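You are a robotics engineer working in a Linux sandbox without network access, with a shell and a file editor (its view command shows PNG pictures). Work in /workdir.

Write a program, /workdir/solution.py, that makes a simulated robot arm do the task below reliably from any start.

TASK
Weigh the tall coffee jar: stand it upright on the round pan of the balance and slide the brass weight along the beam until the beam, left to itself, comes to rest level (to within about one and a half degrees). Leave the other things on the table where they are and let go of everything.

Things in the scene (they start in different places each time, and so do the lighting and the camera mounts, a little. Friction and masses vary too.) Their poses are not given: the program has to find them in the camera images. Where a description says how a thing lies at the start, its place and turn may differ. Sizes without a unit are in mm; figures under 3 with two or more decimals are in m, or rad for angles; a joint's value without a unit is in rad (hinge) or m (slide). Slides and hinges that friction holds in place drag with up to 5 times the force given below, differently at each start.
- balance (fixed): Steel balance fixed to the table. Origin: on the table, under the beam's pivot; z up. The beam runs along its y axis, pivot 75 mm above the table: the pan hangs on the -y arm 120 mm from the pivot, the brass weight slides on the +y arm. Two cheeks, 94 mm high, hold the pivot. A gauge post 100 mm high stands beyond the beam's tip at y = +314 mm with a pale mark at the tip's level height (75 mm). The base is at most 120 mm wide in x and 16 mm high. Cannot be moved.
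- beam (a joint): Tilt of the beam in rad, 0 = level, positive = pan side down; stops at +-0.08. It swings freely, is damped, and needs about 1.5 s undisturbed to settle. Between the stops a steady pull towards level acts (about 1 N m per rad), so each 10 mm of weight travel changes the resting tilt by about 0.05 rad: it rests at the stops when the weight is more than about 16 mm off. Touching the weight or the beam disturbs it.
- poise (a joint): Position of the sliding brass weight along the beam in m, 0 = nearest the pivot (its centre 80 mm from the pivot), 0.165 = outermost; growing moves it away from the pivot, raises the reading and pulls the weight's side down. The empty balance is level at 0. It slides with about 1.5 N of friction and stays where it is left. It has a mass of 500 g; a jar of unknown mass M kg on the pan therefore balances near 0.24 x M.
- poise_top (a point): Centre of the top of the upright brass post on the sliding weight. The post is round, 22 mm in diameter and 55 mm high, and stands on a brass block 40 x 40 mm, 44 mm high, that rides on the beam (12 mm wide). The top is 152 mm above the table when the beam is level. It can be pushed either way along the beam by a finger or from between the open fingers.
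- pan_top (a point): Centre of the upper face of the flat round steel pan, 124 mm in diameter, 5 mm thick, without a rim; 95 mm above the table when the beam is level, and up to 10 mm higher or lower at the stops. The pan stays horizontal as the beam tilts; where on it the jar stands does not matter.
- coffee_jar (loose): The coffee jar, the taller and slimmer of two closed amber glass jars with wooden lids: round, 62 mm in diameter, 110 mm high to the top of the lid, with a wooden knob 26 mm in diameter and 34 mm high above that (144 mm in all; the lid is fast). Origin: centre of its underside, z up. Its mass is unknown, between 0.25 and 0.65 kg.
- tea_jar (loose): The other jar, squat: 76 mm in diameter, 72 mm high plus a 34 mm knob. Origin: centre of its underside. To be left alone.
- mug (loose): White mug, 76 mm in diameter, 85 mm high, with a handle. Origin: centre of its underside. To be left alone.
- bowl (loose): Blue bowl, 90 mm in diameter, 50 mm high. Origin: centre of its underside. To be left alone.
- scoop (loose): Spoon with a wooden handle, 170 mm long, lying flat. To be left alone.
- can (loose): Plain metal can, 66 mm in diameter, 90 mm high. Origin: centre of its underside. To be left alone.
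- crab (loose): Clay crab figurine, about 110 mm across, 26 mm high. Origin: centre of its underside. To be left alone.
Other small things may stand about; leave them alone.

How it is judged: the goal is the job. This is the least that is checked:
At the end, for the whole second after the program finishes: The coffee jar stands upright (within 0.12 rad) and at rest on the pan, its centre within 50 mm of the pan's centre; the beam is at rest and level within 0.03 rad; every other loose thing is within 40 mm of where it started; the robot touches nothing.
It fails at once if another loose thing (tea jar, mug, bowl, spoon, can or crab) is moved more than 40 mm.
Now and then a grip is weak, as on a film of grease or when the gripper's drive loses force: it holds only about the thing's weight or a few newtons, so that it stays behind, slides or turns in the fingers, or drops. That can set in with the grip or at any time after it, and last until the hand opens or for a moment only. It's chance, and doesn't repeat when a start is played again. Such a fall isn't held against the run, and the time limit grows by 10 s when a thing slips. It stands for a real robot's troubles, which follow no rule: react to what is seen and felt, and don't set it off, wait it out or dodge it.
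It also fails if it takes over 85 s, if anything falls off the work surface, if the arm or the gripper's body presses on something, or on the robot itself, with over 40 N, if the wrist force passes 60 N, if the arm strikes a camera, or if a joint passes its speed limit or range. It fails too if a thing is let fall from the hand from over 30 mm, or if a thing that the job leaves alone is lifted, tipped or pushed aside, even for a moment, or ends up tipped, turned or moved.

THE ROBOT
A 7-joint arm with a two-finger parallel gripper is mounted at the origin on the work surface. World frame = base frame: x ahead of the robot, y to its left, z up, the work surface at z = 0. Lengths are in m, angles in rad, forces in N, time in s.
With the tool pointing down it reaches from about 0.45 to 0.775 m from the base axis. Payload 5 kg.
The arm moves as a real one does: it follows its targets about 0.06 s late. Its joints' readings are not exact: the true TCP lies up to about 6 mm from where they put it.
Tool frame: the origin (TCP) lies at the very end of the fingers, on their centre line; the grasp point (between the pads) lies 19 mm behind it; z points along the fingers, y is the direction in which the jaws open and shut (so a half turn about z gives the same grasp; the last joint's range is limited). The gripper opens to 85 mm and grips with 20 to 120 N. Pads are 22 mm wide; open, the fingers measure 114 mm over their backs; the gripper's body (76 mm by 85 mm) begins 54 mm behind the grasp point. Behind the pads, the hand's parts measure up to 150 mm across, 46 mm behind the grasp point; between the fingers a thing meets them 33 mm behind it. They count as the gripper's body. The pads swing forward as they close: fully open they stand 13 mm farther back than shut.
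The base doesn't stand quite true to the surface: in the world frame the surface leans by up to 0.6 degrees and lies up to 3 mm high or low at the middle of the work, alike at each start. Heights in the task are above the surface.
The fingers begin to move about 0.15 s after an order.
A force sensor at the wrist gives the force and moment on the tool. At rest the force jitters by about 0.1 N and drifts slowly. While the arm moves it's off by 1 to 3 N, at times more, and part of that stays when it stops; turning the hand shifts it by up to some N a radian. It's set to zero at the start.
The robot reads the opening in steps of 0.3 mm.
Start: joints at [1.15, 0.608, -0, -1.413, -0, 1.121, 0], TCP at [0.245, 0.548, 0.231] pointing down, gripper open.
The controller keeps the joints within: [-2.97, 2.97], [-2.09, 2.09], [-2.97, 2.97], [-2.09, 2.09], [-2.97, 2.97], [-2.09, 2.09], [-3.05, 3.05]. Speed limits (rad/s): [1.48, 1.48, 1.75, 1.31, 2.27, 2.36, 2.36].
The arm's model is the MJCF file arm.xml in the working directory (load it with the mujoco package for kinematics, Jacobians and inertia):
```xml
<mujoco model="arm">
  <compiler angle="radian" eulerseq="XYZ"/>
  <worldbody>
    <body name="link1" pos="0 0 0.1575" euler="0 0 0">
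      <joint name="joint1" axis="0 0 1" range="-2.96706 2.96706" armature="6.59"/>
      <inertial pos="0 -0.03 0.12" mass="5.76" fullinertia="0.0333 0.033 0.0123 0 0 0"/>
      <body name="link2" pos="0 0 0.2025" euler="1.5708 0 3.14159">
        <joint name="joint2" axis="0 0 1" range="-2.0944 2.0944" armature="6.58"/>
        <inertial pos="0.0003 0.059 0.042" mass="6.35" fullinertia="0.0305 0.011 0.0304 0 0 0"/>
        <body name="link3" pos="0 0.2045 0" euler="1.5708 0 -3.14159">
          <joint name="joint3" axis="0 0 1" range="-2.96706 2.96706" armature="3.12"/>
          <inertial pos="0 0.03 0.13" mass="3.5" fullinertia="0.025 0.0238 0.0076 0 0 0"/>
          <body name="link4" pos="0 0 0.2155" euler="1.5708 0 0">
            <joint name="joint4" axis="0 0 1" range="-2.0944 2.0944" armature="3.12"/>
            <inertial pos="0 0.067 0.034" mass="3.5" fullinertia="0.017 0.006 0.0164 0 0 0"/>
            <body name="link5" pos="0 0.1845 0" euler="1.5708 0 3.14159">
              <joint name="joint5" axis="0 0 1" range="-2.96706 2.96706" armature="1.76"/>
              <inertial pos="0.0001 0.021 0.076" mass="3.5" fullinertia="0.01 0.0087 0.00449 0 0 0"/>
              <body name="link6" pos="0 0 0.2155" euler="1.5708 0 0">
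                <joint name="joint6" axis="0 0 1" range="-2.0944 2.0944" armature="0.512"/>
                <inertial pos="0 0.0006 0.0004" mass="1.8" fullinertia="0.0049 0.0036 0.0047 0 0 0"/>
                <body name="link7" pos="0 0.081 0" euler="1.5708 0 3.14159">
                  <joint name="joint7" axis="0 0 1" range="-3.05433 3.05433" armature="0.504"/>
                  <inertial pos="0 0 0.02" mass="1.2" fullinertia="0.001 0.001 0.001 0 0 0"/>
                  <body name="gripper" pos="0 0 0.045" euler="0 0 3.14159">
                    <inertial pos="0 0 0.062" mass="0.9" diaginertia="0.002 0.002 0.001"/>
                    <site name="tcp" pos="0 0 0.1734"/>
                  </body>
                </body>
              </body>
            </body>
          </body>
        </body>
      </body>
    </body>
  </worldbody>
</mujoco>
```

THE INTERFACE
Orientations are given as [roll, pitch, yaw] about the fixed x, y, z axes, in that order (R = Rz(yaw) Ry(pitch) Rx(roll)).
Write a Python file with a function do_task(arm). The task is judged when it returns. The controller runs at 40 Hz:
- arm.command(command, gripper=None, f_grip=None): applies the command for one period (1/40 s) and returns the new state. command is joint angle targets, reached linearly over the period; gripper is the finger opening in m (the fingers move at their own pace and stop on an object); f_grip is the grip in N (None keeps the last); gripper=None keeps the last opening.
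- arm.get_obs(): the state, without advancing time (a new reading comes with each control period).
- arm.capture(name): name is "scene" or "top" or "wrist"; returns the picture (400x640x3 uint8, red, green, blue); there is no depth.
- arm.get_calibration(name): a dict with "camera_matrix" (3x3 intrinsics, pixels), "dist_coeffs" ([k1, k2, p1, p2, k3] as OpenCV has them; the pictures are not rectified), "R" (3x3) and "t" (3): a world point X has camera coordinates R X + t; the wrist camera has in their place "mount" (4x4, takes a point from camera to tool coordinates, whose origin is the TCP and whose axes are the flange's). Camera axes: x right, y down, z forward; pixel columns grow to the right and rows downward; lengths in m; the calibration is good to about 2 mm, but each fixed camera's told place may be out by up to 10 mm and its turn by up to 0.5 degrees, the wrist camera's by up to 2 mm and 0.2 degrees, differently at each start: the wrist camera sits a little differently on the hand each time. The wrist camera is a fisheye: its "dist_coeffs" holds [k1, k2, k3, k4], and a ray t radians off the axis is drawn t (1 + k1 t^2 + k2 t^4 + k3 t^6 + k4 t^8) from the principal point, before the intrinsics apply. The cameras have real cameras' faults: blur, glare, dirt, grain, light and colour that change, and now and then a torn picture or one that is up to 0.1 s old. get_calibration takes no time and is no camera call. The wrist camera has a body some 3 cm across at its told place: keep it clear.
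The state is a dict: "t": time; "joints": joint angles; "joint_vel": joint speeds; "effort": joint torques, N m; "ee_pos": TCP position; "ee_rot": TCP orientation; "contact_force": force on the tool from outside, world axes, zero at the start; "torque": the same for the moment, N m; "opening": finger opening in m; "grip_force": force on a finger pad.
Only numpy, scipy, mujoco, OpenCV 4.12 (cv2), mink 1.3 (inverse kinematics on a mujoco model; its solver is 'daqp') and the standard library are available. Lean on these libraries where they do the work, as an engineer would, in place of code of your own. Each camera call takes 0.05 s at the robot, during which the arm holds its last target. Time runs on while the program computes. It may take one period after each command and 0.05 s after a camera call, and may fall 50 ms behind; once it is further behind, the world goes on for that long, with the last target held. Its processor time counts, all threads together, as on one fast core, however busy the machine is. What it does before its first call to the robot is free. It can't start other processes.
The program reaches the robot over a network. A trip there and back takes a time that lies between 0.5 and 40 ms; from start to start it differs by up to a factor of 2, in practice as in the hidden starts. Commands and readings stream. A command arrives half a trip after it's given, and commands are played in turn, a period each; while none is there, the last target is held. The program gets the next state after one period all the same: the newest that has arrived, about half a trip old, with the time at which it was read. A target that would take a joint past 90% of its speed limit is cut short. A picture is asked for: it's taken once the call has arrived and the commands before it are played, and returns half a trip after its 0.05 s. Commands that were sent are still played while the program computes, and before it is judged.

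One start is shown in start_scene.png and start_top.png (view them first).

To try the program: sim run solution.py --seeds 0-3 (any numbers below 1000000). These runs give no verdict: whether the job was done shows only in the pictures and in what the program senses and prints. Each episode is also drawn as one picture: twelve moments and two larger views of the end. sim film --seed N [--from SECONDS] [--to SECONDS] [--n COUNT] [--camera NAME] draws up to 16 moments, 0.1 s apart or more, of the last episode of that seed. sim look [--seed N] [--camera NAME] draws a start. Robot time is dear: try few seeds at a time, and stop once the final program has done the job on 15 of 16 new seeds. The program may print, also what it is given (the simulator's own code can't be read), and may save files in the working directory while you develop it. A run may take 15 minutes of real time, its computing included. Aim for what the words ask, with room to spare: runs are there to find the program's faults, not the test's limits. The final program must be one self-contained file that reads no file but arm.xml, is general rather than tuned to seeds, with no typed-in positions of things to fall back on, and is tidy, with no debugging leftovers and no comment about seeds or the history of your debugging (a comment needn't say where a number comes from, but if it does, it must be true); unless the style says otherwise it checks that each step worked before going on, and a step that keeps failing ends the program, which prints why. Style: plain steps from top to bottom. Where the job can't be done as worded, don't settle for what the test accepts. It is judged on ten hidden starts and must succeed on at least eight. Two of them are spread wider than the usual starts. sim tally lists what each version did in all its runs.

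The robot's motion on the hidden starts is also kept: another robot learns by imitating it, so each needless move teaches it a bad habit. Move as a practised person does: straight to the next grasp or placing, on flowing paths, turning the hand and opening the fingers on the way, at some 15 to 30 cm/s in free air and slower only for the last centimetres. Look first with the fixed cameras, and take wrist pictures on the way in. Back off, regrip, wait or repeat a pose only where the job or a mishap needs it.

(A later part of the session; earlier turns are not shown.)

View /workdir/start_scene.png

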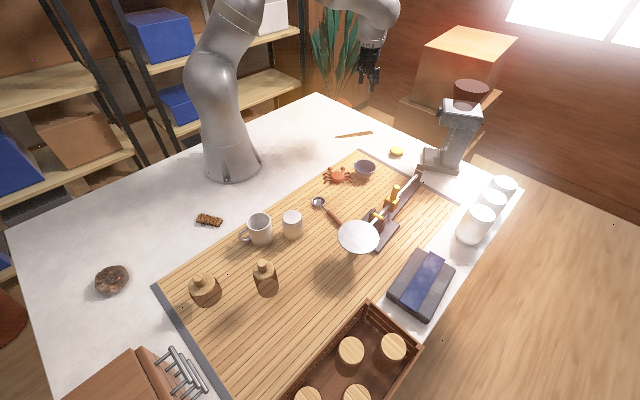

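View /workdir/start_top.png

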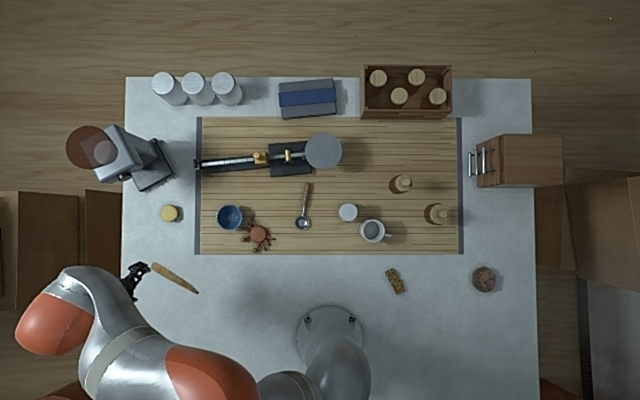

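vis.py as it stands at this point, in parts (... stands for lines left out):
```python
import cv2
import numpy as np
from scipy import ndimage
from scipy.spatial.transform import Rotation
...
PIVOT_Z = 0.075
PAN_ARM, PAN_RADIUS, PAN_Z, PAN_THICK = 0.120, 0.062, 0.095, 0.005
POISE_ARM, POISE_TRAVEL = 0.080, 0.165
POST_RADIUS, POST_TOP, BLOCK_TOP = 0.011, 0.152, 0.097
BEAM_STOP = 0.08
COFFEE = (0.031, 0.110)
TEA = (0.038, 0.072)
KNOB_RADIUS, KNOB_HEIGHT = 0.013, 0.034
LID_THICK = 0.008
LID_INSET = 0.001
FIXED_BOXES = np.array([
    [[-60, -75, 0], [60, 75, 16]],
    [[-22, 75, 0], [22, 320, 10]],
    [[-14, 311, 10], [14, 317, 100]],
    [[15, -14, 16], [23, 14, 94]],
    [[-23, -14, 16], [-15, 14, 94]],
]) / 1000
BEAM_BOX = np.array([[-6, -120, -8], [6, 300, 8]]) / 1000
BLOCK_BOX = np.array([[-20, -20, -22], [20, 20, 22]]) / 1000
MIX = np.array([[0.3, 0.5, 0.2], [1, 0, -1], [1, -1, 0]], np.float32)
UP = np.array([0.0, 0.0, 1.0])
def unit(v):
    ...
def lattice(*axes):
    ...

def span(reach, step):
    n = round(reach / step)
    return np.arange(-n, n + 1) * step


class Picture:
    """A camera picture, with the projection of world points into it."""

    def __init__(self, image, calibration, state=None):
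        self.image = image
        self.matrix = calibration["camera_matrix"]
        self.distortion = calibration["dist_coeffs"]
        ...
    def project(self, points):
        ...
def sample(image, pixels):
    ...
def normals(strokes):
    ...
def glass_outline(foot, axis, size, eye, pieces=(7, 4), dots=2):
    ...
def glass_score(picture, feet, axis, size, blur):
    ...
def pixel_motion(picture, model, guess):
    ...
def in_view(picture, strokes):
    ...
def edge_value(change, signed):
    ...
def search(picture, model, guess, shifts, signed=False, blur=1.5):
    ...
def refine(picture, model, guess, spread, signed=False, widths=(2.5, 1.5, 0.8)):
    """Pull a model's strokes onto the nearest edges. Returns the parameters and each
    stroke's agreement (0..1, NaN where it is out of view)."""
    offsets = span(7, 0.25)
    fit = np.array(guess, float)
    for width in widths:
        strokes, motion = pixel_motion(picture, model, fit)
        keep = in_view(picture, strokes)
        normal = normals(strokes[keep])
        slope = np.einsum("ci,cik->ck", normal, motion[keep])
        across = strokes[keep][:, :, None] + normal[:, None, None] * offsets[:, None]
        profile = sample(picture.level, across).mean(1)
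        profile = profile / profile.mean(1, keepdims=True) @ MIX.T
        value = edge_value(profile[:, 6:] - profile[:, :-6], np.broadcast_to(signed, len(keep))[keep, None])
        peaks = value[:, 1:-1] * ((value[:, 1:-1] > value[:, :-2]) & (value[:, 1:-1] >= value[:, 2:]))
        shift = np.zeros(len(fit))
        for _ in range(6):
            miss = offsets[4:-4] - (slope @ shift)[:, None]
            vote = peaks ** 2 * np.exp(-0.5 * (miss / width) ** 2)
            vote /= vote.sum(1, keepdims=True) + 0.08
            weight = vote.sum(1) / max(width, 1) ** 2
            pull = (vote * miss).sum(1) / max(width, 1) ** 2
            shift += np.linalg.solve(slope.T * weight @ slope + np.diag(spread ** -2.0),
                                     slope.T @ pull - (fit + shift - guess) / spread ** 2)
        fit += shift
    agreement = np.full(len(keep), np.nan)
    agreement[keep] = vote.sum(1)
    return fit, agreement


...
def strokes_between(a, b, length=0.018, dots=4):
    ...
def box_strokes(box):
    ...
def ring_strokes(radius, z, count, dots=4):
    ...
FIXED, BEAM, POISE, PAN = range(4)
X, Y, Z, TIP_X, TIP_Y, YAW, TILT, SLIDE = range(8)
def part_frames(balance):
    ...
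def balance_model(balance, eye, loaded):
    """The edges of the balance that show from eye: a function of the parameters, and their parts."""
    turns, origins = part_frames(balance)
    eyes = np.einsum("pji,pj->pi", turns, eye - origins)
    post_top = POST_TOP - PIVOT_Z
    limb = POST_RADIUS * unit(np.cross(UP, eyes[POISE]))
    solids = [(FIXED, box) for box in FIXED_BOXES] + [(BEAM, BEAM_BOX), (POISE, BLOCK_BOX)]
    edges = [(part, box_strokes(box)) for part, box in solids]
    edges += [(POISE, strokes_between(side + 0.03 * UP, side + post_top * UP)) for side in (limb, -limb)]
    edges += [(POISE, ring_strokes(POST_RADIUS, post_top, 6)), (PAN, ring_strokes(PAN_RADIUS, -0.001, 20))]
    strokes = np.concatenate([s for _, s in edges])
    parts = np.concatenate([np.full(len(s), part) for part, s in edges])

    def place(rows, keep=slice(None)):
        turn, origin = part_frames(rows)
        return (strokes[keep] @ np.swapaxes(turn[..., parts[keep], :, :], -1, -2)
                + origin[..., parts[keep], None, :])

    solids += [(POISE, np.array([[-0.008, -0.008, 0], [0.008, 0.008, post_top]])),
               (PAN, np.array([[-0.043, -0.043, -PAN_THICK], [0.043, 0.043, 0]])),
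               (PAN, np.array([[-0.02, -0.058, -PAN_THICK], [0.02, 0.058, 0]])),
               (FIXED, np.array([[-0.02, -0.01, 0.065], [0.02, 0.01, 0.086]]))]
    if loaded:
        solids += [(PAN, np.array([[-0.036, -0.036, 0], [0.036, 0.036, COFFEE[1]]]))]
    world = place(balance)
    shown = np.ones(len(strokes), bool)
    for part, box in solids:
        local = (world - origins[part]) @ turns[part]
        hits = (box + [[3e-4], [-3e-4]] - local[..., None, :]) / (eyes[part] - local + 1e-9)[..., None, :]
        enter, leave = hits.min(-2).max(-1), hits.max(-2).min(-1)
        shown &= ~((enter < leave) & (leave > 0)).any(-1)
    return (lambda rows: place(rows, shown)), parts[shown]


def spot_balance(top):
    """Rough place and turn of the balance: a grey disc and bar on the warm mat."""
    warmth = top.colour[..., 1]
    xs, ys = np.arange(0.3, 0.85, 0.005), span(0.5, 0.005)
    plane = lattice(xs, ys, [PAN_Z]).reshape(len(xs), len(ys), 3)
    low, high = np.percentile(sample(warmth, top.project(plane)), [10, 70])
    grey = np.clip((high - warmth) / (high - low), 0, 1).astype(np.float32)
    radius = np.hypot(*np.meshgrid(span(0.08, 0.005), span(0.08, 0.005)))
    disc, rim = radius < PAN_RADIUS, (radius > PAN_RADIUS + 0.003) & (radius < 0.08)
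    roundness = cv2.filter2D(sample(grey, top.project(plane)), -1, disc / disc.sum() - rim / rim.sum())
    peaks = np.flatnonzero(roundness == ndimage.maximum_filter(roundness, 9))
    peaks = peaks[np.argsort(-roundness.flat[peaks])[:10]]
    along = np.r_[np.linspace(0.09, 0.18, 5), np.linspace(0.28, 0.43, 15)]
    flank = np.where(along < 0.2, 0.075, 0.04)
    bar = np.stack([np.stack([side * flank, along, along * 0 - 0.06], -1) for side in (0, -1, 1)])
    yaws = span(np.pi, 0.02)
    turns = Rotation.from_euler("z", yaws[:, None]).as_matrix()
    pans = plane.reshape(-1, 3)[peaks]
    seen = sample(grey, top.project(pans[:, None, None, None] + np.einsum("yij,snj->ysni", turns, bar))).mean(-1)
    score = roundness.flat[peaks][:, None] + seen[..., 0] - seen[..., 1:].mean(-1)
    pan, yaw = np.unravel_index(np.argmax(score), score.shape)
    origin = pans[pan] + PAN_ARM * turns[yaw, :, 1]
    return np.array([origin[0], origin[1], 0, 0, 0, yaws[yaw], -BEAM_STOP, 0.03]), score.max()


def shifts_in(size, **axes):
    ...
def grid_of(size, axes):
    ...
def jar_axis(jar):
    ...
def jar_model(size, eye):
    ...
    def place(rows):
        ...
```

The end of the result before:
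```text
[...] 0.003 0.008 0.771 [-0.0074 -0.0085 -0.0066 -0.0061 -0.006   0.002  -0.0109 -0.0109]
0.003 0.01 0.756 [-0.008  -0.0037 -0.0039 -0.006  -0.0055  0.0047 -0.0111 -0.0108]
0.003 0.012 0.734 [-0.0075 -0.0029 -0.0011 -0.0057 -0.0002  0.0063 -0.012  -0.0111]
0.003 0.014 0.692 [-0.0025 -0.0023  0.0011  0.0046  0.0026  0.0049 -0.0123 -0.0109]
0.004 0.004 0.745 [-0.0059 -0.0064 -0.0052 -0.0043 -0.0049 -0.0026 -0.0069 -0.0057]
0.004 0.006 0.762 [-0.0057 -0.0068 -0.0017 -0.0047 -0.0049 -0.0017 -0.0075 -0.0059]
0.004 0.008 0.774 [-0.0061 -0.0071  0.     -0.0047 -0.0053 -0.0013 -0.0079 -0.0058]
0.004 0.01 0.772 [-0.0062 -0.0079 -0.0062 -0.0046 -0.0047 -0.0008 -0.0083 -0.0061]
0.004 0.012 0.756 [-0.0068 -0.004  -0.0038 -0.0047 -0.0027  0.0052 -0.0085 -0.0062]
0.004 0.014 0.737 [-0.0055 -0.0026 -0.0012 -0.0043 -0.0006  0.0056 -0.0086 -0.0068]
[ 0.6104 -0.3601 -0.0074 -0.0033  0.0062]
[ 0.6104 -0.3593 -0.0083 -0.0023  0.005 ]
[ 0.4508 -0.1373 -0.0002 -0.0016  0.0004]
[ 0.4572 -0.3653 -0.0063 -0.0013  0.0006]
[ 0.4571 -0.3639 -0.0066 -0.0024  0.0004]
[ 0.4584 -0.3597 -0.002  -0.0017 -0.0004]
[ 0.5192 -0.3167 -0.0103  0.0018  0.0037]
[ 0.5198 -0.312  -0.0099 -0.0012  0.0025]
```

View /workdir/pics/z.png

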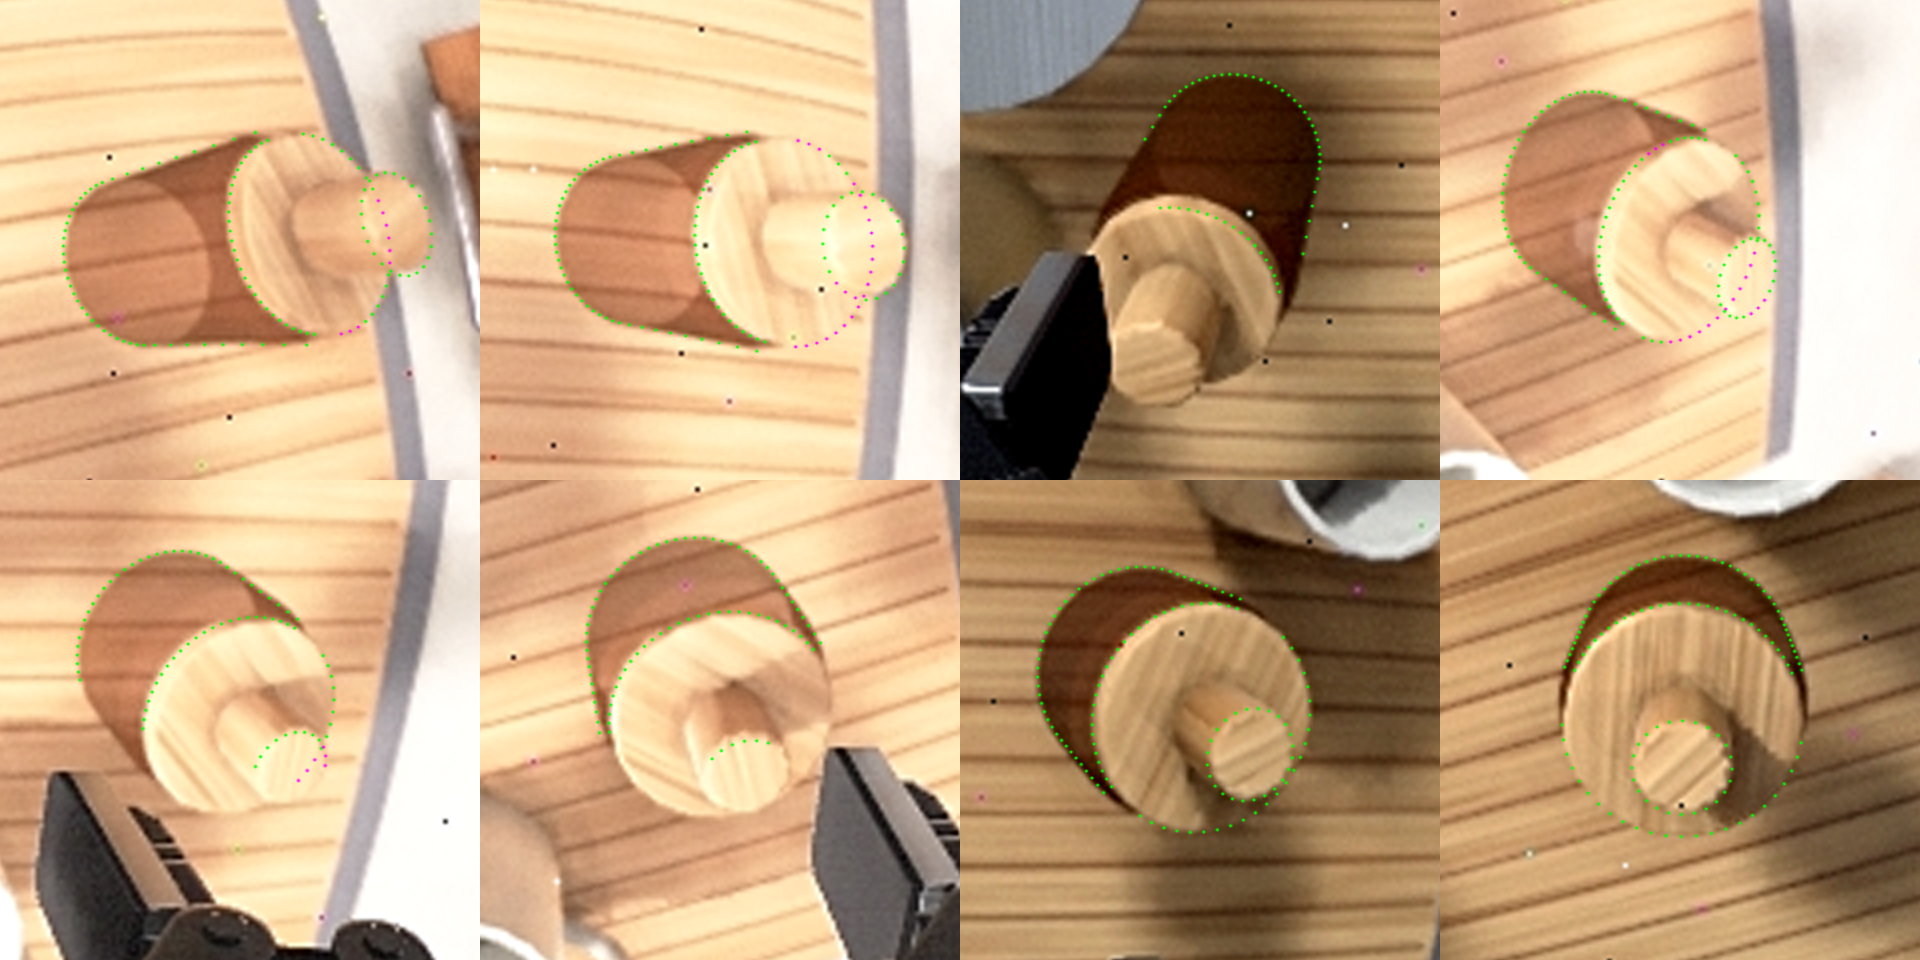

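```bash
cd /workdir; cat > solution.py <<'E'
"""Weigh the coffee jar: stand it on the balance's pan, then slide the brass weight until
the beam rests level.

Things are found by fitting their known edges to the pictures. The wrist sensor gives a
first guess of where the weight belongs; the wrist camera reads the beam's resting tilt.
"""
import cv2
import mink
import mujoco
import numpy as np
from scipy import ndimage
from scipy.spatial.transform import Rotation

cv2.setNumThreads(1)

# The balance. Boxes are [low corner, high corner] in the frame of their part.
PIVOT_Z = 0.075
PAN_ARM, PAN_RADIUS, PAN_Z, PAN_THICK = 0.120, 0.062, 0.095, 0.005
POISE_ARM, POISE_TRAVEL = 0.080, 0.165
POST_RADIUS, POST_TOP, BLOCK_TOP = 0.011, 0.152, 0.097
BEAM_STOP = 0.08
TILT_PER_METRE = 4.9
METRES_PER_NEWTON = 0.24 / 9.81
FIXED_BOXES = np.array([
    [[-60, -75, 0], [60, 75, 16]],       # base
    [[-22, 75, 0], [22, 320, 10]],       # rail
    [[-14, 311, 10], [14, 317, 100]],    # gauge post
    [[18, -14, 16], [24, 14, 94]],       # cheeks
    [[-24, -14, 16], [-18, 14, 94]],
]) / 1000
BEAM_BOX = np.array([[-6, -120, -8], [6, 300, 8]]) / 1000
BLOCK_BOX = np.array([[-20, -20, -22], [20, 20, 22]]) / 1000
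FIXED, BEAM, POISE, PAN = range(4)

# The jars, as (radius, height to the top of the lid).
COFFEE = (0.031, 0.110)
TEA = (0.038, 0.072)
KNOB_RADIUS, KNOB_HEIGHT = 0.013, 0.034
LID_SHARE, LID_THICK = 0.9, 0.008

# A balance is described by all eight of these numbers, a jar by the first five.
X, Y, Z, TIP_X, TIP_Y, YAW, TILT, SLIDE = range(8)

# The robot and its moves.
PERIOD = 1 / 40
JOINT_SPEEDS = np.array([1.48, 1.48, 1.75, 1.31, 2.27, 2.36, 2.36])
REACH = (0.38, 0.79)
FAST, SLOW, ACCELERATION = 0.28, 0.05, 0.7
GRIP = 40.0
KNOB_GRASP = COFFEE[1] + 0.007      # fingertips above the jar's foot
APPROACH_OPENING = 0.065
STRADDLE_OPENING = 0.046
LEVEL_ENOUGH = 0.011
TRIES = 4

UP = np.array([0.0, 0.0, 1.0])
# Colour is handled as brightness, red against blue, and red against green.
MIX = np.array([[0.3, 0.5, 0.2], [1, 0, -1], [1, -1, 0]], np.float32)
ANY_EDGE = np.array([1, 1.5, 1.5], np.float32)
AMBER = np.array([-1, 0.5, 1.5], np.float32)


class Failure(Exception):
    """A step did not work and cannot be put right."""


def unit(v):
    return v / (np.linalg.norm(v, axis=-1, keepdims=True) + 1e-12)


def span(reach, step):
    count = round(reach / step)
    return np.arange(-count, count + 1) * step


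def lattice(*axes):
    return np.stack(np.meshgrid(*axes, indexing="ij"), -1).reshape(-1, len(axes))


# ---------------------------------------------------------------- pictures

class Picture:
    """A camera picture, with the projection of world points into it."""

    def __init__(self, image, calibration, state=None):
        self.image = image
        self.matrix = calibration["camera_matrix"].astype(np.float32)
        self.distortion = [float(k) for k in calibration["dist_coeffs"]]
        self.fisheye = "mount" in calibration
        self.hand = np.zeros(image.shape[:2], np.uint8)
        if self.fisheye:
            turn = Rotation.from_euler("xyz", state["ee_rot"]).as_matrix()
            self.R = (turn @ calibration["mount"][:3, :3]).T
            self.eye = state["ee_pos"] + turn @ calibration["mount"][:3, 3]
            self.mask_hand(state["ee_pos"], turn, state["opening"] / 2)
            median = cv2.medianBlur(image, 3)
            image = np.where(cv2.absdiff(image, median) > 40, median, image)
        else:
            self.R = calibration["R"]
            self.eye = -self.R.T @ calibration["t"]
        level = cv2.GaussianBlur(image.astype(np.float32), (0, 0), 0.7)
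        self.level = level + (4 + 0.12 * float(np.median(level[80:300:4, 150:500:4])))
        self.colour = cv2.transform(cv2.log(self.level), MIX)

    def mask_hand(self, tcp, turn, gap):
        pad = (0.012, gap - 0.001, gap + 0.010, 0.001)
        links = (0.016, gap - 0.001, 0.075, -0.036)
        palm = (0.035, 0.0, 0.06, -0.085)
        for half, inner, outer, front in (pad, links, palm):
            for side in (-1, 1):
                corners = lattice([-half, half], [side * inner, side * outer], [front, -0.1])
                hull = cv2.convexHull(self.project(tcp + corners @ turn.T))
                cv2.fillConvexPoly(self.hand, hull.astype(np.int32), 1)

    def project(self, points):
        """Written out because cv2.projectPoints is too slow for whole search grids."""
        x, y, z = np.moveaxis(((points - self.eye) @ self.R.T).astype(np.float32), -1, 0)
        k, K = self.distortion, self.matrix
        if self.fisheye:
            radius = np.hypot(x, y) + 1e-9
            angle = np.arctan2(radius, z)
            a = angle * angle
            scale = angle * (1 + a * (k[0] + a * (k[1] + a * (k[2] + a * k[3])))) / radius
            x, y = x * scale, y * scale
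        else:
            x, y = x / z, y / z
            a = x * x + y * y
            scale = 1 + a * (k[0] + a * (k[1] + a * k[4]))
            x, y = (x * scale + 2 * k[2] * x * y + k[3] * (a + 2 * x * x),
                    y * scale + 2 * k[3] * x * y + k[2] * (a + 2 * y * y))
        return np.stack([K[0, 0] * x + K[0, 2], K[1, 1] * y + K[1, 2]], -1)


def sample(image, pixels):
    rows = np.ascontiguousarray(pixels.reshape(len(pixels), -1, 2), np.float32)
    values = cv2.remap(image, rows, None, cv2.INTER_LINEAR, borderMode=cv2.BORDER_REPLICATE)
    return values.reshape(pixels.shape[:-1] + image.shape[2:])


# ---------------------------------------------------------------- edge fitting
# A model maps rows of parameters to strokes: short runs of points along a thing's edges.

def normals(strokes):
    along = unit(strokes[..., -1, :] - strokes[..., 0, :])
    return np.stack([along[..., 1], -along[..., 0]], -1)


def strokes_in_view(picture, model, guess):
    """The strokes in the picture, how they move with each parameter, and which are in view."""
    step = 2e-4
    moved = picture.project(model(guess + step * np.eye(len(guess) + 1, len(guess), -1)))
    strokes, middles = moved[0], moved.mean(-2)
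    motion = np.moveaxis(middles[1:] - middles[0], 0, -1) / step
    height, width = picture.hand.shape
    keep = (np.all((strokes > 6) & (strokes < [width - 6, height - 6]), axis=(-1, -2))
            & (np.linalg.norm(strokes[:, -1] - strokes[:, 0], axis=-1) > 1.5)
            & ~sample(picture.hand, strokes).any(-1))
    if keep.sum() < 8:
        raise Failure("the thing looked for is out of the camera's view")
    return strokes[keep], motion[keep], keep


def edge_value(change, glass):
    """0..1 for a change of colour across strokes; glass strokes want amber on their inside."""
    size = np.where(glass, np.maximum(change @ AMBER, 0), np.sqrt(change ** 2 @ ANY_EDGE ** 2))
    return size / (size + 0.15)


def search(picture, model, guess, ranges, glass=False, blur=1.5):
    """Try every combination of {parameter: shifts}; return what puts the strokes best on edges."""
    strokes, motion, keep = strokes_in_view(picture, model, guess)
    shifts = lattice(*ranges.values())
    colour = cv2.GaussianBlur(picture.colour, (0, 0), blur)
    middle = strokes.mean(1) + (motion[..., list(ranges)] @ shifts.T).transpose(2, 0, 1)
    normal = normals(strokes) * blur
    change = sample(colour, middle + normal) - sample(colour, middle - normal)
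    value = edge_value(change, np.broadcast_to(glass, len(keep))[keep]).sum(1)
    best = guess.copy()
    best[list(ranges)] += shifts[np.argmax(value)]
    return best


def refine(picture, model, guess, spread, glass=False, widths=(2.5, 1.5, 0.8)):
    """Pull the strokes onto the edges near them, holding each parameter to guess by its spread.
    Returns the parameters and each stroke's agreement (0..1, NaN where out of view)."""
    offsets = span(7, 0.25)
    stiffness = np.asarray(spread) ** -2.0
    fit = guess.copy()
    for width in widths:
        strokes, motion, keep = strokes_in_view(picture, model, fit)
        normal = normals(strokes)
        slope = np.einsum("ci,cik->ck", normal, motion)
        profile = sample(picture.level, strokes[:, :, None] + normal[:, None, None] * offsets[:, None]).mean(1)
        profile = profile / profile.mean(1, keepdims=True) @ MIX.T
        value = edge_value(profile[:, 6:] - profile[:, :-6], np.broadcast_to(glass, len(keep))[keep, None])
        peaks = value[:, 1:-1] * ((value[:, 1:-1] > value[:, :-2]) & (value[:, 1:-1] >= value[:, 2:]))
        shift = np.zeros(len(fit))
        for _ in range(6):
            miss = offsets[4:-4] - (slope @ shift)[:, None]
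            vote = peaks ** 2 * np.exp(-0.5 * (miss / width) ** 2)
            vote /= vote.sum(1, keepdims=True) + 0.08
            weight = vote / max(width, 1) ** 2
            shift += np.linalg.solve(slope.T * weight.sum(1) @ slope + np.diag(stiffness),
                                     slope.T @ (weight * miss).sum(1) - stiffness * (fit + shift - guess))
        fit += shift
    agreement = np.full(len(keep), np.nan)
    agreement[keep] = vote.sum(1)
    return fit, agreement


def line_strokes(a, b):
    count = max(1, round(np.linalg.norm(b - a) / 0.018))
    share = (np.arange(count * 4) + 0.5) / (count * 4)
    return (a + share[:, None] * (b - a)).reshape(count, 4, 3)


def box_strokes(box):
    corners = lattice(*box.T)
    return np.concatenate([line_strokes(corners[i], corners[i | bit])
                           for bit in (1, 2, 4) for i in range(8) if not i & bit])


def ring_strokes(radius, z, count):
    angle = (np.arange(count * 4) + 0.5) * 2 * np.pi / (count * 4)
    return np.stack([radius * np.cos(angle), radius * np.sin(angle), angle * 0 + z], -1).reshape(count, 4, 3)


# ---------------------------------------------------------------- seeing the balance

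def part_frames(balance):
    """World rotations and origins of the fixed part, beam, weight and pan."""
    base = Rotation.from_euler("xyz", balance[..., TIP_X:YAW + 1]).as_matrix()
    beam = base @ Rotation.from_rotvec(balance[..., TILT, None] * [1, 0, 0]).as_matrix()
    origin = balance[..., :3]
    pivot = origin + PIVOT_Z * base[..., 2]
    poise = pivot + (POISE_ARM + balance[..., SLIDE, None]) * beam[..., 1]
    pan = pivot - PAN_ARM * beam[..., 1] + (PAN_Z - PIVOT_Z) * base[..., 2]
    return np.stack([base, beam, beam, base], -3), np.stack([origin, pivot, poise, pan], -2)


def balance_model(balance, eye, loaded=False):
    """The model of the balance's edges that show from eye, and the part that each belongs to."""
    turns, origins = part_frames(balance)
    eyes = np.einsum("pji,pj->pi", turns, eye - origins)
    post_top = POST_TOP - PIVOT_Z
    limb = POST_RADIUS * unit(np.cross(UP, eyes[POISE]))
    solids = [(FIXED, box) for box in FIXED_BOXES] + [(BEAM, BEAM_BOX), (POISE, BLOCK_BOX)]
    edges = [(part, box_strokes(box)) for part, box in solids]
    edges += [(POISE, line_strokes(side + 0.03 * UP, side + post_top * UP)) for side in (limb, -limb)]
    edges += [(POISE, ring_strokes(POST_RADIUS, post_top, 6)), (PAN, ring_strokes(PAN_RADIUS, -0.001, 20))]
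    strokes = np.concatenate([some for _, some in edges])
    parts = np.concatenate([np.full(len(some), part) for part, some in edges])

    def place(rows, keep):
        turn, origin = part_frames(rows)
        return strokes[keep] @ np.swapaxes(turn[..., parts[keep], :, :], -1, -2) + origin[..., parts[keep], None, :]

    # Round parts hide what lies behind them too; boxes stand in for the post, pan, axle and jar.
    solids += [(POISE, np.array([[-0.008, -0.008, 0], [0.008, 0.008, post_top]])),
               (PAN, np.array([[-0.043, -0.043, -PAN_THICK], [0.043, 0.043, 0]])),
               (PAN, np.array([[-0.02, -0.058, -PAN_THICK], [0.02, 0.058, 0]])),
               (FIXED, np.array([[-0.018, -0.01, 0.065], [0.018, 0.01, 0.086]]))]
    if loaded:
        solids += [(PAN, np.array([[-0.033, -0.033, 0], [0.033, 0.033, 0.14]]))]
    world = place(balance, slice(None))[:, [0, -1]]
    shown = np.ones(len(strokes), bool)
    for part, box in solids:
        local = ((world - origins[part]) @ turns[part])[..., None, :]
        hits = (box + [[3e-4], [-3e-4]] - local) / (eyes[part] - local + 1e-9)
        enter, leave = hits.min(-2).max(-1), hits.max(-2).min(-1)
        shown &= ~((enter < leave) & (leave > 0)).any(-1)
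    return (lambda rows: place(rows, shown)), parts[shown]


def spot_balance(top):
    """Rough place and turn of the balance: a grey disc and bar on the warm mat."""
    xs, ys = np.arange(0.3, 0.85, 0.005), span(0.5, 0.005)
    plane = lattice(xs, ys, [PAN_Z])
    pixels = top.project(plane).reshape(len(xs), len(ys), 2)
    warmth = top.colour[..., 1]
    low, high = np.percentile(sample(warmth, pixels), [10, 70])
    grey = np.clip((high - warmth) / (high - low), 0, 1).astype(np.float32)

    radius = np.hypot(*np.meshgrid(span(0.08, 0.005), span(0.08, 0.005)))
    disc, rim = radius < PAN_RADIUS, (radius > PAN_RADIUS + 0.003) & (radius < 0.08)
    roundness = cv2.filter2D(sample(grey, pixels), -1, disc / disc.sum() - rim / rim.sum())
    peaks = strongest_peaks(roundness, 10)

    along = np.r_[np.linspace(0.09, 0.18, 5), np.linspace(0.28, 0.43, 15)]
    flank = np.where(along < 0.2, 0.075, 0.04)
    bar = np.stack([np.stack([side * flank, along, along * 0 - 0.06], -1) for side in (0, -1, 1)])
    yaws = span(np.pi, 0.02)
    turns = Rotation.from_euler("z", yaws[:, None]).as_matrix()
    points = plane[peaks, None, None, None] + np.einsum("yij,snj->ysni", turns, bar)
    seen = sample(grey, top.project(points)).mean(-1)
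    score = roundness.flat[peaks][:, None] + seen[..., 0] - seen[..., 1:].mean(-1)
    if score.max() < 0.8:
        raise Failure("the balance is not to be seen from above")
    pan, yaw = np.unravel_index(np.argmax(score), score.shape)
    origin = plane[peaks[pan]] + PAN_ARM * turns[yaw, :, 1]
    return np.array([origin[X], origin[Y], 0, 0, 0, yaws[yaw], -BEAM_STOP / 2, 0.03])


def strongest_peaks(score, count):
    peaks = np.flatnonzero(score == ndimage.maximum_filter(score, 9))
    return peaks[np.argsort(-score.flat[peaks])[:count]]


def balance_from_afar(picture, guess, ranges):
    """Fit the balance in a fixed camera's picture."""
    model, _ = balance_model(guess, picture.eye)
    guess = search(picture, model, guess, ranges, blur=1)
    guess = search(picture, model, guess, {SLIDE: span(0.045, 0.003)}, blur=1)
    guess[TILT] = -np.clip(TILT_PER_METRE * guess[SLIDE], 0, BEAM_STOP)
    model, _ = balance_model(guess, picture.eye)
    fit, agreement = refine(picture, model, guess, [0.01, 0.01, 1e-4, 1e-4, 1e-4, 0.03, 1e-3, 0.01],
                            widths=(1.2, 0.7))
    if np.nanmean(agreement) < 0.5:
        raise Failure("the balance's edges do not fit the picture")
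    return fit


def balance_from_wrist(picture, guess, doubt):
    """Fit the loaded balance in a wrist picture; doubt is how far off guess may stand."""
    model, parts = balance_model(guess, picture.eye, True)
    guess = search(picture, lambda rows: model(rows)[..., parts == FIXED, :, :], guess,
                   {X: span(doubt, 0.0015), Y: span(doubt, 0.002), Z: span(doubt / 2, 0.003)})
    guess = search(picture, lambda rows: model(rows)[..., parts != FIXED, :, :], guess,
                   {TILT: span(BEAM_STOP, 0.005) - guess[TILT], SLIDE: span(0.012, 0.0015)}, blur=1)
    model, parts = balance_model(guess, picture.eye, True)
    fit, agreement = refine(picture, model, guess, [0.005, 0.005, 0.005, 0.006, 0.006, 0.02, 0.03, 0.01])
    print('bal', fit.round(4), [np.nanmean(agreement[parts == p]).round(2) for p in range(4)])
    if min(np.nanmean(agreement[parts == part]) for part in (FIXED, BEAM)) < 0.3:
        raise Failure("the balance's edges do not fit the wrist picture")
    return fit


# ---------------------------------------------------------------- seeing the jar

def jar_axis(jar):
    return Rotation.from_rotvec(jar[..., TIP_X:TIP_Y + 1] @ np.eye(2, 3)).apply(UP)


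def glass_outline(foot, axis, size, eye, arcs=7, lines=4, dots=2):
    """Strokes round the side of a jar's glass as it shows from eye."""
    radius, height = size[0], size[1] - LID_THICK
    foot, axis = np.broadcast_arrays(foot, axis)
    across = eye - foot - np.sum((eye - foot) * axis, -1, keepdims=True) * axis
    near = unit(across)
    side = np.cross(axis, near)
    limb = np.arccos(np.minimum(radius / (np.linalg.norm(across, axis=-1) + 1e-9), 0.5))
    arc, line = ((np.arange(count * dots) + 0.5) / (count * dots) for count in (arcs, lines))
    turn = (np.r_[2 * arc - 1, line * 0 + 1, 1 - 2 * arc, line * 0 - 1] * limb[..., None])[..., None]
    rise = np.r_[arc * 0, line, arc * 0 + 1, 1 - line][:, None]
    points = (foot[..., None, :] + rise * height * axis[..., None, :]
              + np.where(rise == 1, LID_SHARE, 1) * radius
              * (np.cos(turn) * near[..., None, :] + np.sin(turn) * side[..., None, :]))
    return points.reshape(points.shape[:-2] + (-1, dots, 3))


def glass_score(picture, feet, axis, size, blur):
    """How well amber glass, darker and redder than what borders it, fills each jar's outline."""
    amber = cv2.GaussianBlur(picture.colour @ AMBER, (0, 0), blur)
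    strokes = picture.project(glass_outline(feet, axis, size, picture.eye))
    middle, normal = strokes.mean(-2), normals(strokes) * (0.6 + blur)
    step = sample(amber, middle + normal) - sample(amber, middle - normal)
    length = np.linalg.norm(strokes[..., 1, :] - strokes[..., 0, :], axis=-1)
    return np.mean(np.tanh(step / 0.25) * np.minimum(length / 1.5, 1), -1)


def spot_jar(pictures):
    """The place within reach where the tall jar's outline fits best, and better than the squat one's."""
    xs, ys = np.arange(0.25, REACH[1], 0.007), span(0.55, 0.007)
    feet = lattice(xs, ys, [0.0])
    distance = np.linalg.norm(feet, axis=1)
    reachable = (distance > REACH[0]) & (distance < REACH[1])
    total = np.zeros((len(xs), len(ys)))
    for picture in pictures:
        score = np.full(len(feet), -1.0)
        score[reachable] = glass_score(picture, feet[reachable], UP, COFFEE, 1.2)
        total += ndimage.maximum_filter(score.reshape(total.shape), 3)

    around = lattice(span(0.016, 0.002), span(0.016, 0.002), [0.0])
    nearby = feet[strongest_peaks(ndimage.uniform_filter(total, 3), 8), None] + around
    tall, squat = (np.mean([ndimage.maximum_filter(
        glass_score(picture, nearby, UP, size, 0.6).reshape(-1, 17, 17), (1, 5, 5)) for picture in pictures], 0)
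        for size in (COFFEE, TEA))
    margin = tall.max((1, 2)) - squat.max((1, 2))
    best = np.argmax(tall.max((1, 2)) + margin)
    print('jar', tall.max((1, 2)).round(2), margin.round(2))
    if tall[best].max() < 0.45 or margin[best] < 0.1:
        raise Failure("the coffee jar is not to be seen")
    return np.r_[nearby[best, np.argmax(ndimage.uniform_filter(tall[best], 5))], 0, 0]


def jar_model(eye):
    """The model of the jar's glass, lid and knob as they show from eye, and which strokes are glass."""
    rim = ring_strokes(LID_SHARE * COFFEE[0], COFFEE[1], 16)[[3, 4, 5, 10, 11, 12]]
    rings = np.concatenate([rim, ring_strokes(KNOB_RADIUS, COFFEE[1] + KNOB_HEIGHT, 8)])

    def place(rows):
        foot, axis = rows[..., :3], jar_axis(rows)
        side = unit(np.cross(axis, eye - foot))
        frame = np.stack([np.cross(side, axis), side, axis], -2)
        wood = rings @ frame[..., None, :, :] + foot[..., None, None, :]
        return np.concatenate([glass_outline(foot, axis, COFFEE, eye, 10, 3, 4), wood], -3)

    return place, np.arange(26 + len(rings)) < 26


def jar_from_wrist(picture, guess):
    model, glass = jar_model(picture.eye)
    guess = search(picture, model, guess, {X: span(0.03, 0.0015), Y: span(0.03, 0.0015)}, glass)
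    guess = search(picture, model, guess,
                   {X: span(0.005, 0.001), Y: span(0.003, 0.001), Z: span(0.012, 0.002)}, glass, blur=1)
    fit, agreement = refine(picture, model, guess, [0.01, 0.01, 0.006, 0.004, 0.004], glass)
    print('jarw', fit.round(4), np.nanmean(agreement[glass]).round(2), np.nanmean(agreement[~glass]).round(2))
    if np.nanmean(agreement[glass]) < 0.55:
        raise Failure("the jar's edges do not fit the wrist picture")
    return fit


# ---------------------------------------------------------------- moving

def pointing_down(yaw):
    """The hand upright with its jaws along yaw + 90 degrees and the camera on the far side."""
    return Rotation.from_euler("xyz", [np.pi, 0, (yaw + np.pi / 2) % np.pi - np.pi / 2])


def rounded(corners, blend):
    """Closely spaced points along a polyline whose corners are cut by curves."""
    points = [corners[0]]
    t = np.linspace(0, 1, 20)[:, None]
    for i, (a, b, c) in enumerate(zip(corners, corners[1:], corners[2:])):
        before = min(blend, np.linalg.norm(a - b) * (1 if i == 0 else 0.5))
        after = min(blend, np.linalg.norm(c - b) * (1 if i == len(corners) - 3 else 0.5))
        points.extend(b + (1 - t) ** 2 * before * unit(a - b) + t ** 2 * after * unit(c - b))
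    points = np.array(points + [corners[-1]])
    travelled = np.r_[0, np.cumsum(np.linalg.norm(np.diff(points, axis=0), axis=1))]
    even = np.linspace(0, travelled[-1], int(travelled[-1] / 0.001) + 6)
    return np.stack([np.interp(even, travelled, column) for column in points.T], -1), even[1]


def timed(points, spacing, speed, end_speed, end_length):
    """Share of the path covered at each period, easing in and out and slowing in bends."""
    bend = np.linalg.norm(np.gradient(np.gradient(points, axis=0), axis=0), axis=1) / spacing ** 2
    cap = np.minimum(speed, np.sqrt(1.5 * ACCELERATION / (ndimage.uniform_filter1d(bend, 5) + 1e-6)))
    travelled = np.arange(len(points)) * spacing
    cap[travelled[-1] - travelled < end_length] = end_speed
    cap[[0, -1]] = 0
    gain = 2 * ACCELERATION * travelled
    squared = np.minimum(np.minimum.accumulate(cap ** 2 - gain) + gain,
                         np.minimum.accumulate((cap ** 2 + gain)[::-1])[::-1] - gain)
    pace = np.sqrt(np.maximum(squared, 0))
    times = np.r_[0, np.cumsum(2 * spacing / (pace[1:] + pace[:-1]))]
    share = np.interp(np.arange(-5 * PERIOD, times[-1] + 6 * PERIOD, PERIOD), times, travelled / travelled[-1])
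    return np.convolve(share, np.ones(6) / 6, "valid")


class Robot:
    def __init__(self, arm):
        model = mujoco.MjModel.from_xml_path("arm.xml")
        self.configuration = mink.Configuration(model)
        self.tool_task = mink.FrameTask("tcp", "site", 1.0, 0.5)
        self.elbow_task = mink.PostureTask(model, cost=[0, 0, 0.05, 0, 0, 0, 0])
        self.elbow_task.set_target(np.zeros(7))
        self.limits = [mink.ConfigurationLimit(model)]
        self.arm = arm
        self.state = arm.get_obs()
        self.joints = self.state["joints"].copy()
        self.position = self.state["ee_pos"].copy()
        self.turn = Rotation.from_euler("xyz", self.state["ee_rot"])

    def solve(self, position, turn):
        self.configuration.update(self.joints)
        self.tool_task.set_target(mink.SE3.from_rotation_and_translation(
            mink.SO3(turn.as_quat(scalar_first=True)), position))
        for _ in range(2):
            step = mink.solve_ik(self.configuration, [self.tool_task, self.elbow_task], 1.0, "daqp", 1e-5,
                                 limits=self.limits)
            self.configuration.integrate_inplace(step, 1.0)
        if np.linalg.norm(self.tool_task.compute_error(self.configuration)[:3]) > 0.01:
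            raise Failure("the arm cannot reach %s" % position.round(3))
        return self.configuration.q.copy()

    def move(self, corners, turn=None, opening=None, speed=FAST, blend=0.05, end_speed=SLOW, end_length=0.0,
             stop=None):
        """Sweep through corners, turning the hand on the way. Returns False if stop(state) cut it short."""
        points, spacing = rounded([self.position, *corners], blend)
        if spacing < 1e-5:
            return True
        first = self.turn
        swing = ((turn or first) * first.inv()).as_rotvec()
        speed = min(speed, spacing * len(points) * 0.7 / (np.linalg.norm(swing) + 1e-6))
        shares = timed(points, spacing, speed, min(end_speed, speed), end_length)
        even = np.linspace(0, 1, len(points))
        clock, pace = 0.0, 1.0
        while clock < len(shares) - 1:
            clock += pace
            share = np.interp(clock, np.arange(len(shares)), shares)
            self.position = np.array([np.interp(share, even, column) for column in points.T])
            self.turn = Rotation.from_rotvec(swing * np.sin(np.pi / 2 * share) ** 2) * first
            joints = self.solve(self.position, self.turn)
            strain = np.max(np.abs(joints - self.joints) / (JOINT_SPEEDS * PERIOD))
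            pace = min(1.0, pace + 0.05, pace * 0.65 / (strain + 1e-6))
            self.joints = joints
            self.state = self.arm.command(joints, opening)
            if stop and stop(self.state):
                return False
        return True

    def hold(self, seconds, opening=None):
        """Stay put; returns the mean force felt meanwhile."""
        forces = []
        for _ in range(round(seconds / PERIOD)):
            self.state = self.arm.command(self.joints, opening, GRIP)
            forces.append(self.state["contact_force"])
        return np.mean(forces, 0)

    def work_fingers(self, opening):
        """Order an opening and wait until the fingers reach it or stop on something."""
        self.hold(0.2, opening)
        for _ in range(40):
            before = self.state["opening"]
            self.hold(0.05)
            if abs(self.state["opening"] - before) < 0.0005:
                break

    def picture(self, name):
        image = self.arm.capture(name)
        self.state = self.arm.get_obs()
        return Picture(image, self.arm.get_calibration(name), self.state)


def insist(look):
    """Look again when a picture is torn or cannot be read."""
    for _ in range(TRIES - 1):
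        try:
            return look()
        except Failure as trouble:
            print("looking again:", trouble)
    return look()


# ---------------------------------------------------------------- the steps

def survey(robot):
    """Find the balance and the jar with the fixed cameras, splitting their disagreement."""
    top, scene = robot.picture("top"), robot.picture("scene")
    balance = balance_from_afar(top, spot_balance(top),
                                {X: span(0.009, 0.003), Y: span(0.009, 0.003), YAW: span(0.04, 0.01)})
    second = balance_from_afar(scene, balance, {X: span(0.039, 0.003), Y: span(0.039, 0.003)})
    half = (second - balance)[:3] / 2
    top.eye += half
    scene.eye -= half
    return (balance + second) / 2, spot_jar([top, scene])


def reach_over(robot, jar, turn):
    """Swing round the robot's base to just above the jar's knob."""
    above = jar[:3] + (COFFEE[1] + KNOB_HEIGHT + 0.045) * UP
    middle = (robot.position + above) / 2
    middle[:2] *= max(1, 0.56 / np.linalg.norm(middle[:2]))
    middle[Z] = max(robot.position[Z], above[Z] + 0.04)
    robot.move([middle, above], turn, APPROACH_OPENING, blend=0.4)


def holds_knob(state):
    return abs(state["opening"] - 2 * KNOB_RADIUS) < 0.005


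def post_point(balance, slide, tilt, height):
    """The point of the post's axis that lies height above the table."""
    rise = height - PIVOT_Z - (POISE_ARM + slide) * np.sin(tilt)
    along = (POISE_ARM + slide) * np.cos(tilt) - rise * np.tan(tilt)
    return balance[:3] + part_frames(balance)[0][FIXED] @ [0, along, height]


def finger_height(slide, tilt):
    """A height for the fingertips that clears the weight's block and overlaps its post."""
    return BLOCK_TOP + 0.014 + (POISE_ARM + slide) * max(tilt, 0.02)


def push_weight(robot, balance, goal, miss):
    """Push the post to goal with the finger behind it, then centre the open fingers on it."""
    way = np.sign(goal - balance[SLIDE])
    along = part_frames(balance)[0][FIXED][:, 1]
    tilt = balance[TILT] * (POISE_ARM + balance[SLIDE]) / (POISE_ARM + goal)
    height = finger_height(goal, balance[TILT])
    play = robot.state["opening"] / 2 - POST_RADIUS
    # A post that leans towards the finger meets it at the top of the pad, otherwise at the tip.
    touch = height + (0.033 if way * tilt > 0 else 0.0)
    end = post_point(balance, goal, tilt, touch) + (way * play - miss) * along + (height - touch) * UP
    robot.move([end], speed=0.12, end_speed=0.025, end_length=0.012)
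    robot.hold(0.1)
    robot.move([post_point(balance, goal, 0.0, height) - miss * along], speed=0.1)


def resting_balance(robot, balance):
    """Watch the beam until it has stopped."""
    robot.hold(0.9)
    tilts = []
    for _ in range(12):
        balance = insist(lambda: balance_from_wrist(robot.picture("wrist"), balance, 0.003))
        tilts.append(balance[TILT])
        if len(tilts) >= 6 and np.ptp(tilts[-3:]) < 0.004:
            return balance
        robot.hold(0.15)
    raise Failure("the beam does not come to rest")


def weigh_jar(robot):
    balance, jar = insist(lambda: survey(robot))
    print('afar', balance.round(4), jar.round(4))
    turn = pointing_down(balance[YAW])

    reach_over(robot, jar, turn)
    seen = insist(lambda: jar_from_wrist(robot.picture("wrist"), jar))
    balance[:2] += (seen - jar)[:2]
    knob = seen[:3] + KNOB_GRASP * jar_axis(seen)
    robot.move([knob + 0.04 * UP, knob], opening=0.05, speed=0.15, blend=0.03, end_length=0.008)
    empty = robot.hold(0.15, 0.0)
    robot.work_fingers(0.0)
    print('grip', robot.state['opening'], robot.state['grip_force'], empty)
    if not holds_knob(robot.state):
        raise Failure("missed the knob")

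    pan = part_frames(balance)[1][PAN]
    carry = PAN_Z + 0.045 + KNOB_GRASP + max(seen[Z], -0.004)
    if not robot.move([np.r_[knob[:2], carry], np.r_[pan[:2], carry], np.r_[pan[:2], carry - 0.015]], blend=0.035,
                      stop=lambda state: not holds_knob(state)):
        raise Failure("lost the jar")
    balance = insist(lambda: balance_from_wrist(robot.picture("wrist"), balance, 0.009))
    loaded = robot.hold(0.25)
    balance[TILT] = BEAM_STOP
    pan = part_frames(balance)[1][PAN]
    landed = not robot.move([pan + (KNOB_GRASP + 0.02) * UP, pan + (KNOB_GRASP - 0.008) * UP], speed=0.06,
                            end_speed=0.02, end_length=0.012,
                            stop=lambda state: state["contact_force"][Z] > empty[Z] + 0.5)
    print('landed', landed, robot.position - pan - KNOB_GRASP * UP)
    robot.work_fingers(STRADDLE_OPENING)
    after = robot.hold(0.1)
    weight = (empty[Z] + after[Z]) / 2 - loaded[Z]
    print('forces', empty[Z], loaded[Z], after[Z])
    goal = float(np.clip(weight * METRES_PER_NEWTON, 0.055, 0.16))

    straddle = post_point(balance, balance[SLIDE], BEAM_STOP, finger_height(balance[SLIDE], BEAM_STOP))
    clear = robot.position + 0.06 * UP
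    over = np.r_[straddle[:2], straddle[Z] + 0.06]
    robot.move([clear, np.r_[straddle[:2], clear[Z] - 0.02], over], blend=0.03)
    balance = insist(lambda: balance_from_wrist(robot.picture("wrist"), balance, 0.006))
    straddle = post_point(balance, balance[SLIDE], BEAM_STOP, finger_height(balance[SLIDE], BEAM_STOP))
    robot.move([straddle + 0.04 * UP, straddle], speed=0.15, blend=0.03)

    miss = 0.0
    for _ in range(6):
        print('push to', goal, robot.state['t'])
        push_weight(robot, balance, goal, miss)
        balance[SLIDE] = goal
        balance = resting_balance(robot, balance)
        print('miss', balance[SLIDE] - goal, 'p*', balance[SLIDE] + balance[TILT] / TILT_PER_METRE)
        if abs(balance[TILT]) < LEVEL_ENOUGH:
            break
        miss += balance[SLIDE] - goal
        goal = float(np.clip(balance[SLIDE] + balance[TILT] / TILT_PER_METRE, 0, POISE_TRAVEL))
    robot.move([robot.position + 0.08 * UP], speed=0.2)
    balance_from_wrist(robot.picture("wrist"), balance, 0.003)


def do_task(arm):
    try:
        weigh_jar(Robot(arm))
    except Failure as trouble:
        print("Stopped:", trouble)
E
cat > wrap_tail.py <<'E'


import pickle as _pk, time as _tm
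_do=do_task
class _Log:
    def __init__(s,arm): s.a=arm; s.log=[]; s.pics=[]; s.cal={}
    def command(s,c,gripper=None,f_grip=None):
        o=s.a.command(c,gripper,f_grip); s.log.append(dict(o,cmd=np.array(c),g=gripper)); return o
    def get_obs(s): return s.a.get_obs()
    def capture(s,n):
        i=s.a.capture(n); s.pics.append((n,i,s.a.get_obs())); return i
    def get_calibration(s,n): s.cal[n]=s.a.get_calibration(n); return s.cal[n]
def do_task(arm):
    np.set_printoptions(suppress=True,linewidth=200,legacy='1.25')
    L=_Log(arm); name='data/r_%d.pkl'%(_tm.time()*1000); print(name)
    try: _do(L)
    finally:
        for n in ('wrist','scene','top'): L.capture(n)
        _pk.dump(dict(log=L.log,pics=L.pics,cal=L.cal),open(name,'wb'))
E
cat solution.py wrap_tail.py > dev.py; sim run dev.py --seeds 0-1
```

```text
seed 0: ran (19.21 s, 0.33 s of it while the program computed)
  peaks (forces smoothed over 0.04 s; joint_speed as a share of its limit): {'wrist_N': 18.14, 'joint_speed': 0.66}
  printed:
    data/r_1799220591379.pkl
    jar [0.88 0.51 0.44 0.32 0.3  0.31 0.4  0.28] [ 0.5   0.07 -0.03 -0.38  0.15 -0.03  0.15  0.12]
    afar [ 0.5584 -0.0315  0.      0.      0.     -0.2963 -0.0799  0.0334] [ 0.616 -0.357  0.     0.     0.   ]
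    jarw [ 0.6088 -0.3549 -0.0098 -0.0022  0.0002] 0.84 0.67
    grip 0.024984 42.00368640711531 [ 0.41798874 -0.41489806 -0.01480361]
    bal [ 0.5514 -0.0346 -0.0037 -0.0021  0.006  -0.2962 -0.0771  0.0346] [0.71, 0.68, 0.69, 0.83]
    landed True [-0.0000007   0.00000486 -0.00701546]
    forces -0.014803608529983461 -4.362406008413328 0.24862711493372355
    bal [ 0.552  -0.0376 -0.0051  0.0053  0.0062 -0.2971  0.0725  0.0338] [0.67, 0.67, 0.66, 0.81]
    push to 0.1095857556358458 12.8167
    bal [ 0.5528 -0.0386 -0.0017  0.0059  0.005  -0.2983  0.0041  0.1113] [0.59, 0.65, 0.66, 0.77]
    bal [ 0.5528 -0.0385 -0.0018  0.0061  0.0034 -0.2988  0.0046  0.1111] [0.6, 0.65, 0.66, 0.75]
    bal [ 0.5529 -0.0387 -0.0017  0.007   0.004  -0.2989  0.0056  0.1115] [0.6, 0.65, 0.66, 0.76]
    bal [ 0.5528 -0.0386 -0.0017  0.0075  0.0041 -0.2991  0.005   0.1114] [0.58, 0.64, 0.66, 0.76]
    bal [ 0.5528 -0.0386 -0.0017  0.0078  0.0047 -0.2991  0.0053  0.1115] [0.6, 0.65, 0.64, 0.74]
    bal [ 0.5527 -0.0387 -0.0018  0.0083  0.0054 -0.2991  0.0048  0.1117] [0.6, 0.66, 0.63, 0.75]
    miss 0.0020874483680854705 p* 0.11264449201991703
    bal [ 0.5523 -0.0386 -0.0015  0.0081  0.0044 -0.2992  0.0011  0.1109] [0.69, 0.71, 0.61, 0.81]
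seed 1: ran (17.62 s, 0.33 s of it while the program computed)
  peaks (forces smoothed over 0.04 s; joint_speed as a share of its limit): {'wrist_N': 55.42, 'joint_speed': 0.51}
  printed:
    data/r_1799220591379.pkl
    jar [0.79 0.46 0.42 0.41 0.39 0.34 0.39 0.34] [ 0.37 -0.31  0.05  0.17  0.07  0.01 -0.    0.03]
    afar [ 0.5745  0.0446 -0.     -0.      0.     -0.0173 -0.08    0.0214] [ 0.46  -0.131  0.     0.     0.   ]
    jarw [ 0.4506 -0.1386 -0.01   -0.0013  0.0043] 0.88 0.7
    grip 0.025331 53.9519320987165 [-0.24496785  0.03558541 -0.0896162 ]
    bal [ 0.5674  0.0379 -0.0057 -0.0031  0.0073 -0.0227 -0.0685  0.0257] [0.77, 0.73, 0.83, 0.82]
    landed True [-0.00000588 -0.00000321 -0.00528649]
    forces -0.08961620324760605 -3.1682990980497214 0.27116658421592266
    bal [ 0.5682  0.0348 -0.0037 -0.0013  0.0094 -0.0224  0.0776  0.0256] [0.75, 0.79, 0.77, 0.84]
    push to 0.07973270430663926 11.3917
    bal [ 0.5689  0.034  -0.0026  0.0009  0.01   -0.0228  0.0012  0.0839] [0.69, 0.76, 0.69, 0.83]
    bal [ 0.5689  0.034  -0.0027  0.0022  0.0104 -0.0224 -0.0001  0.0841] [0.69, 0.76, 0.71, 0.81]
    bal [ 0.5688  0.0339 -0.0029  0.003   0.0105 -0.0219 -0.0016  0.0841] [0.68, 0.76, 0.72, 0.82]
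    bal [ 0.5688  0.0338 -0.0028  0.004   0.0105 -0.0226 -0.0007  0.0843] [0.7, 0.76, 0.69, 0.82]
    bal [ 0.5688  0.0339 -0.0028  0.0038  0.0105 -0.0227 -0.0008  0.0842] [0.69, 0.77, 0.7, 0.81]
    bal [ 0.5688  0.0338 -0.0028  0.0033  0.0108 -0.0223 -0.0013  0.0842] [0.69, 0.76, 0.7, 0.8]
    miss 0.0044949712796024666 p* 0.08397152439107214
    bal [ 0.5683  0.0337 -0.003   0.0043  0.0085 -0.023  -0.0058  0.0834] [0.72, 0.8, 0.8, 0.86]
seed 0 drawn, picture: /workdir/pics/film_16_0.png
seed 1 drawn, picture: /workdir/pics/film_16_1.png
2 run
```

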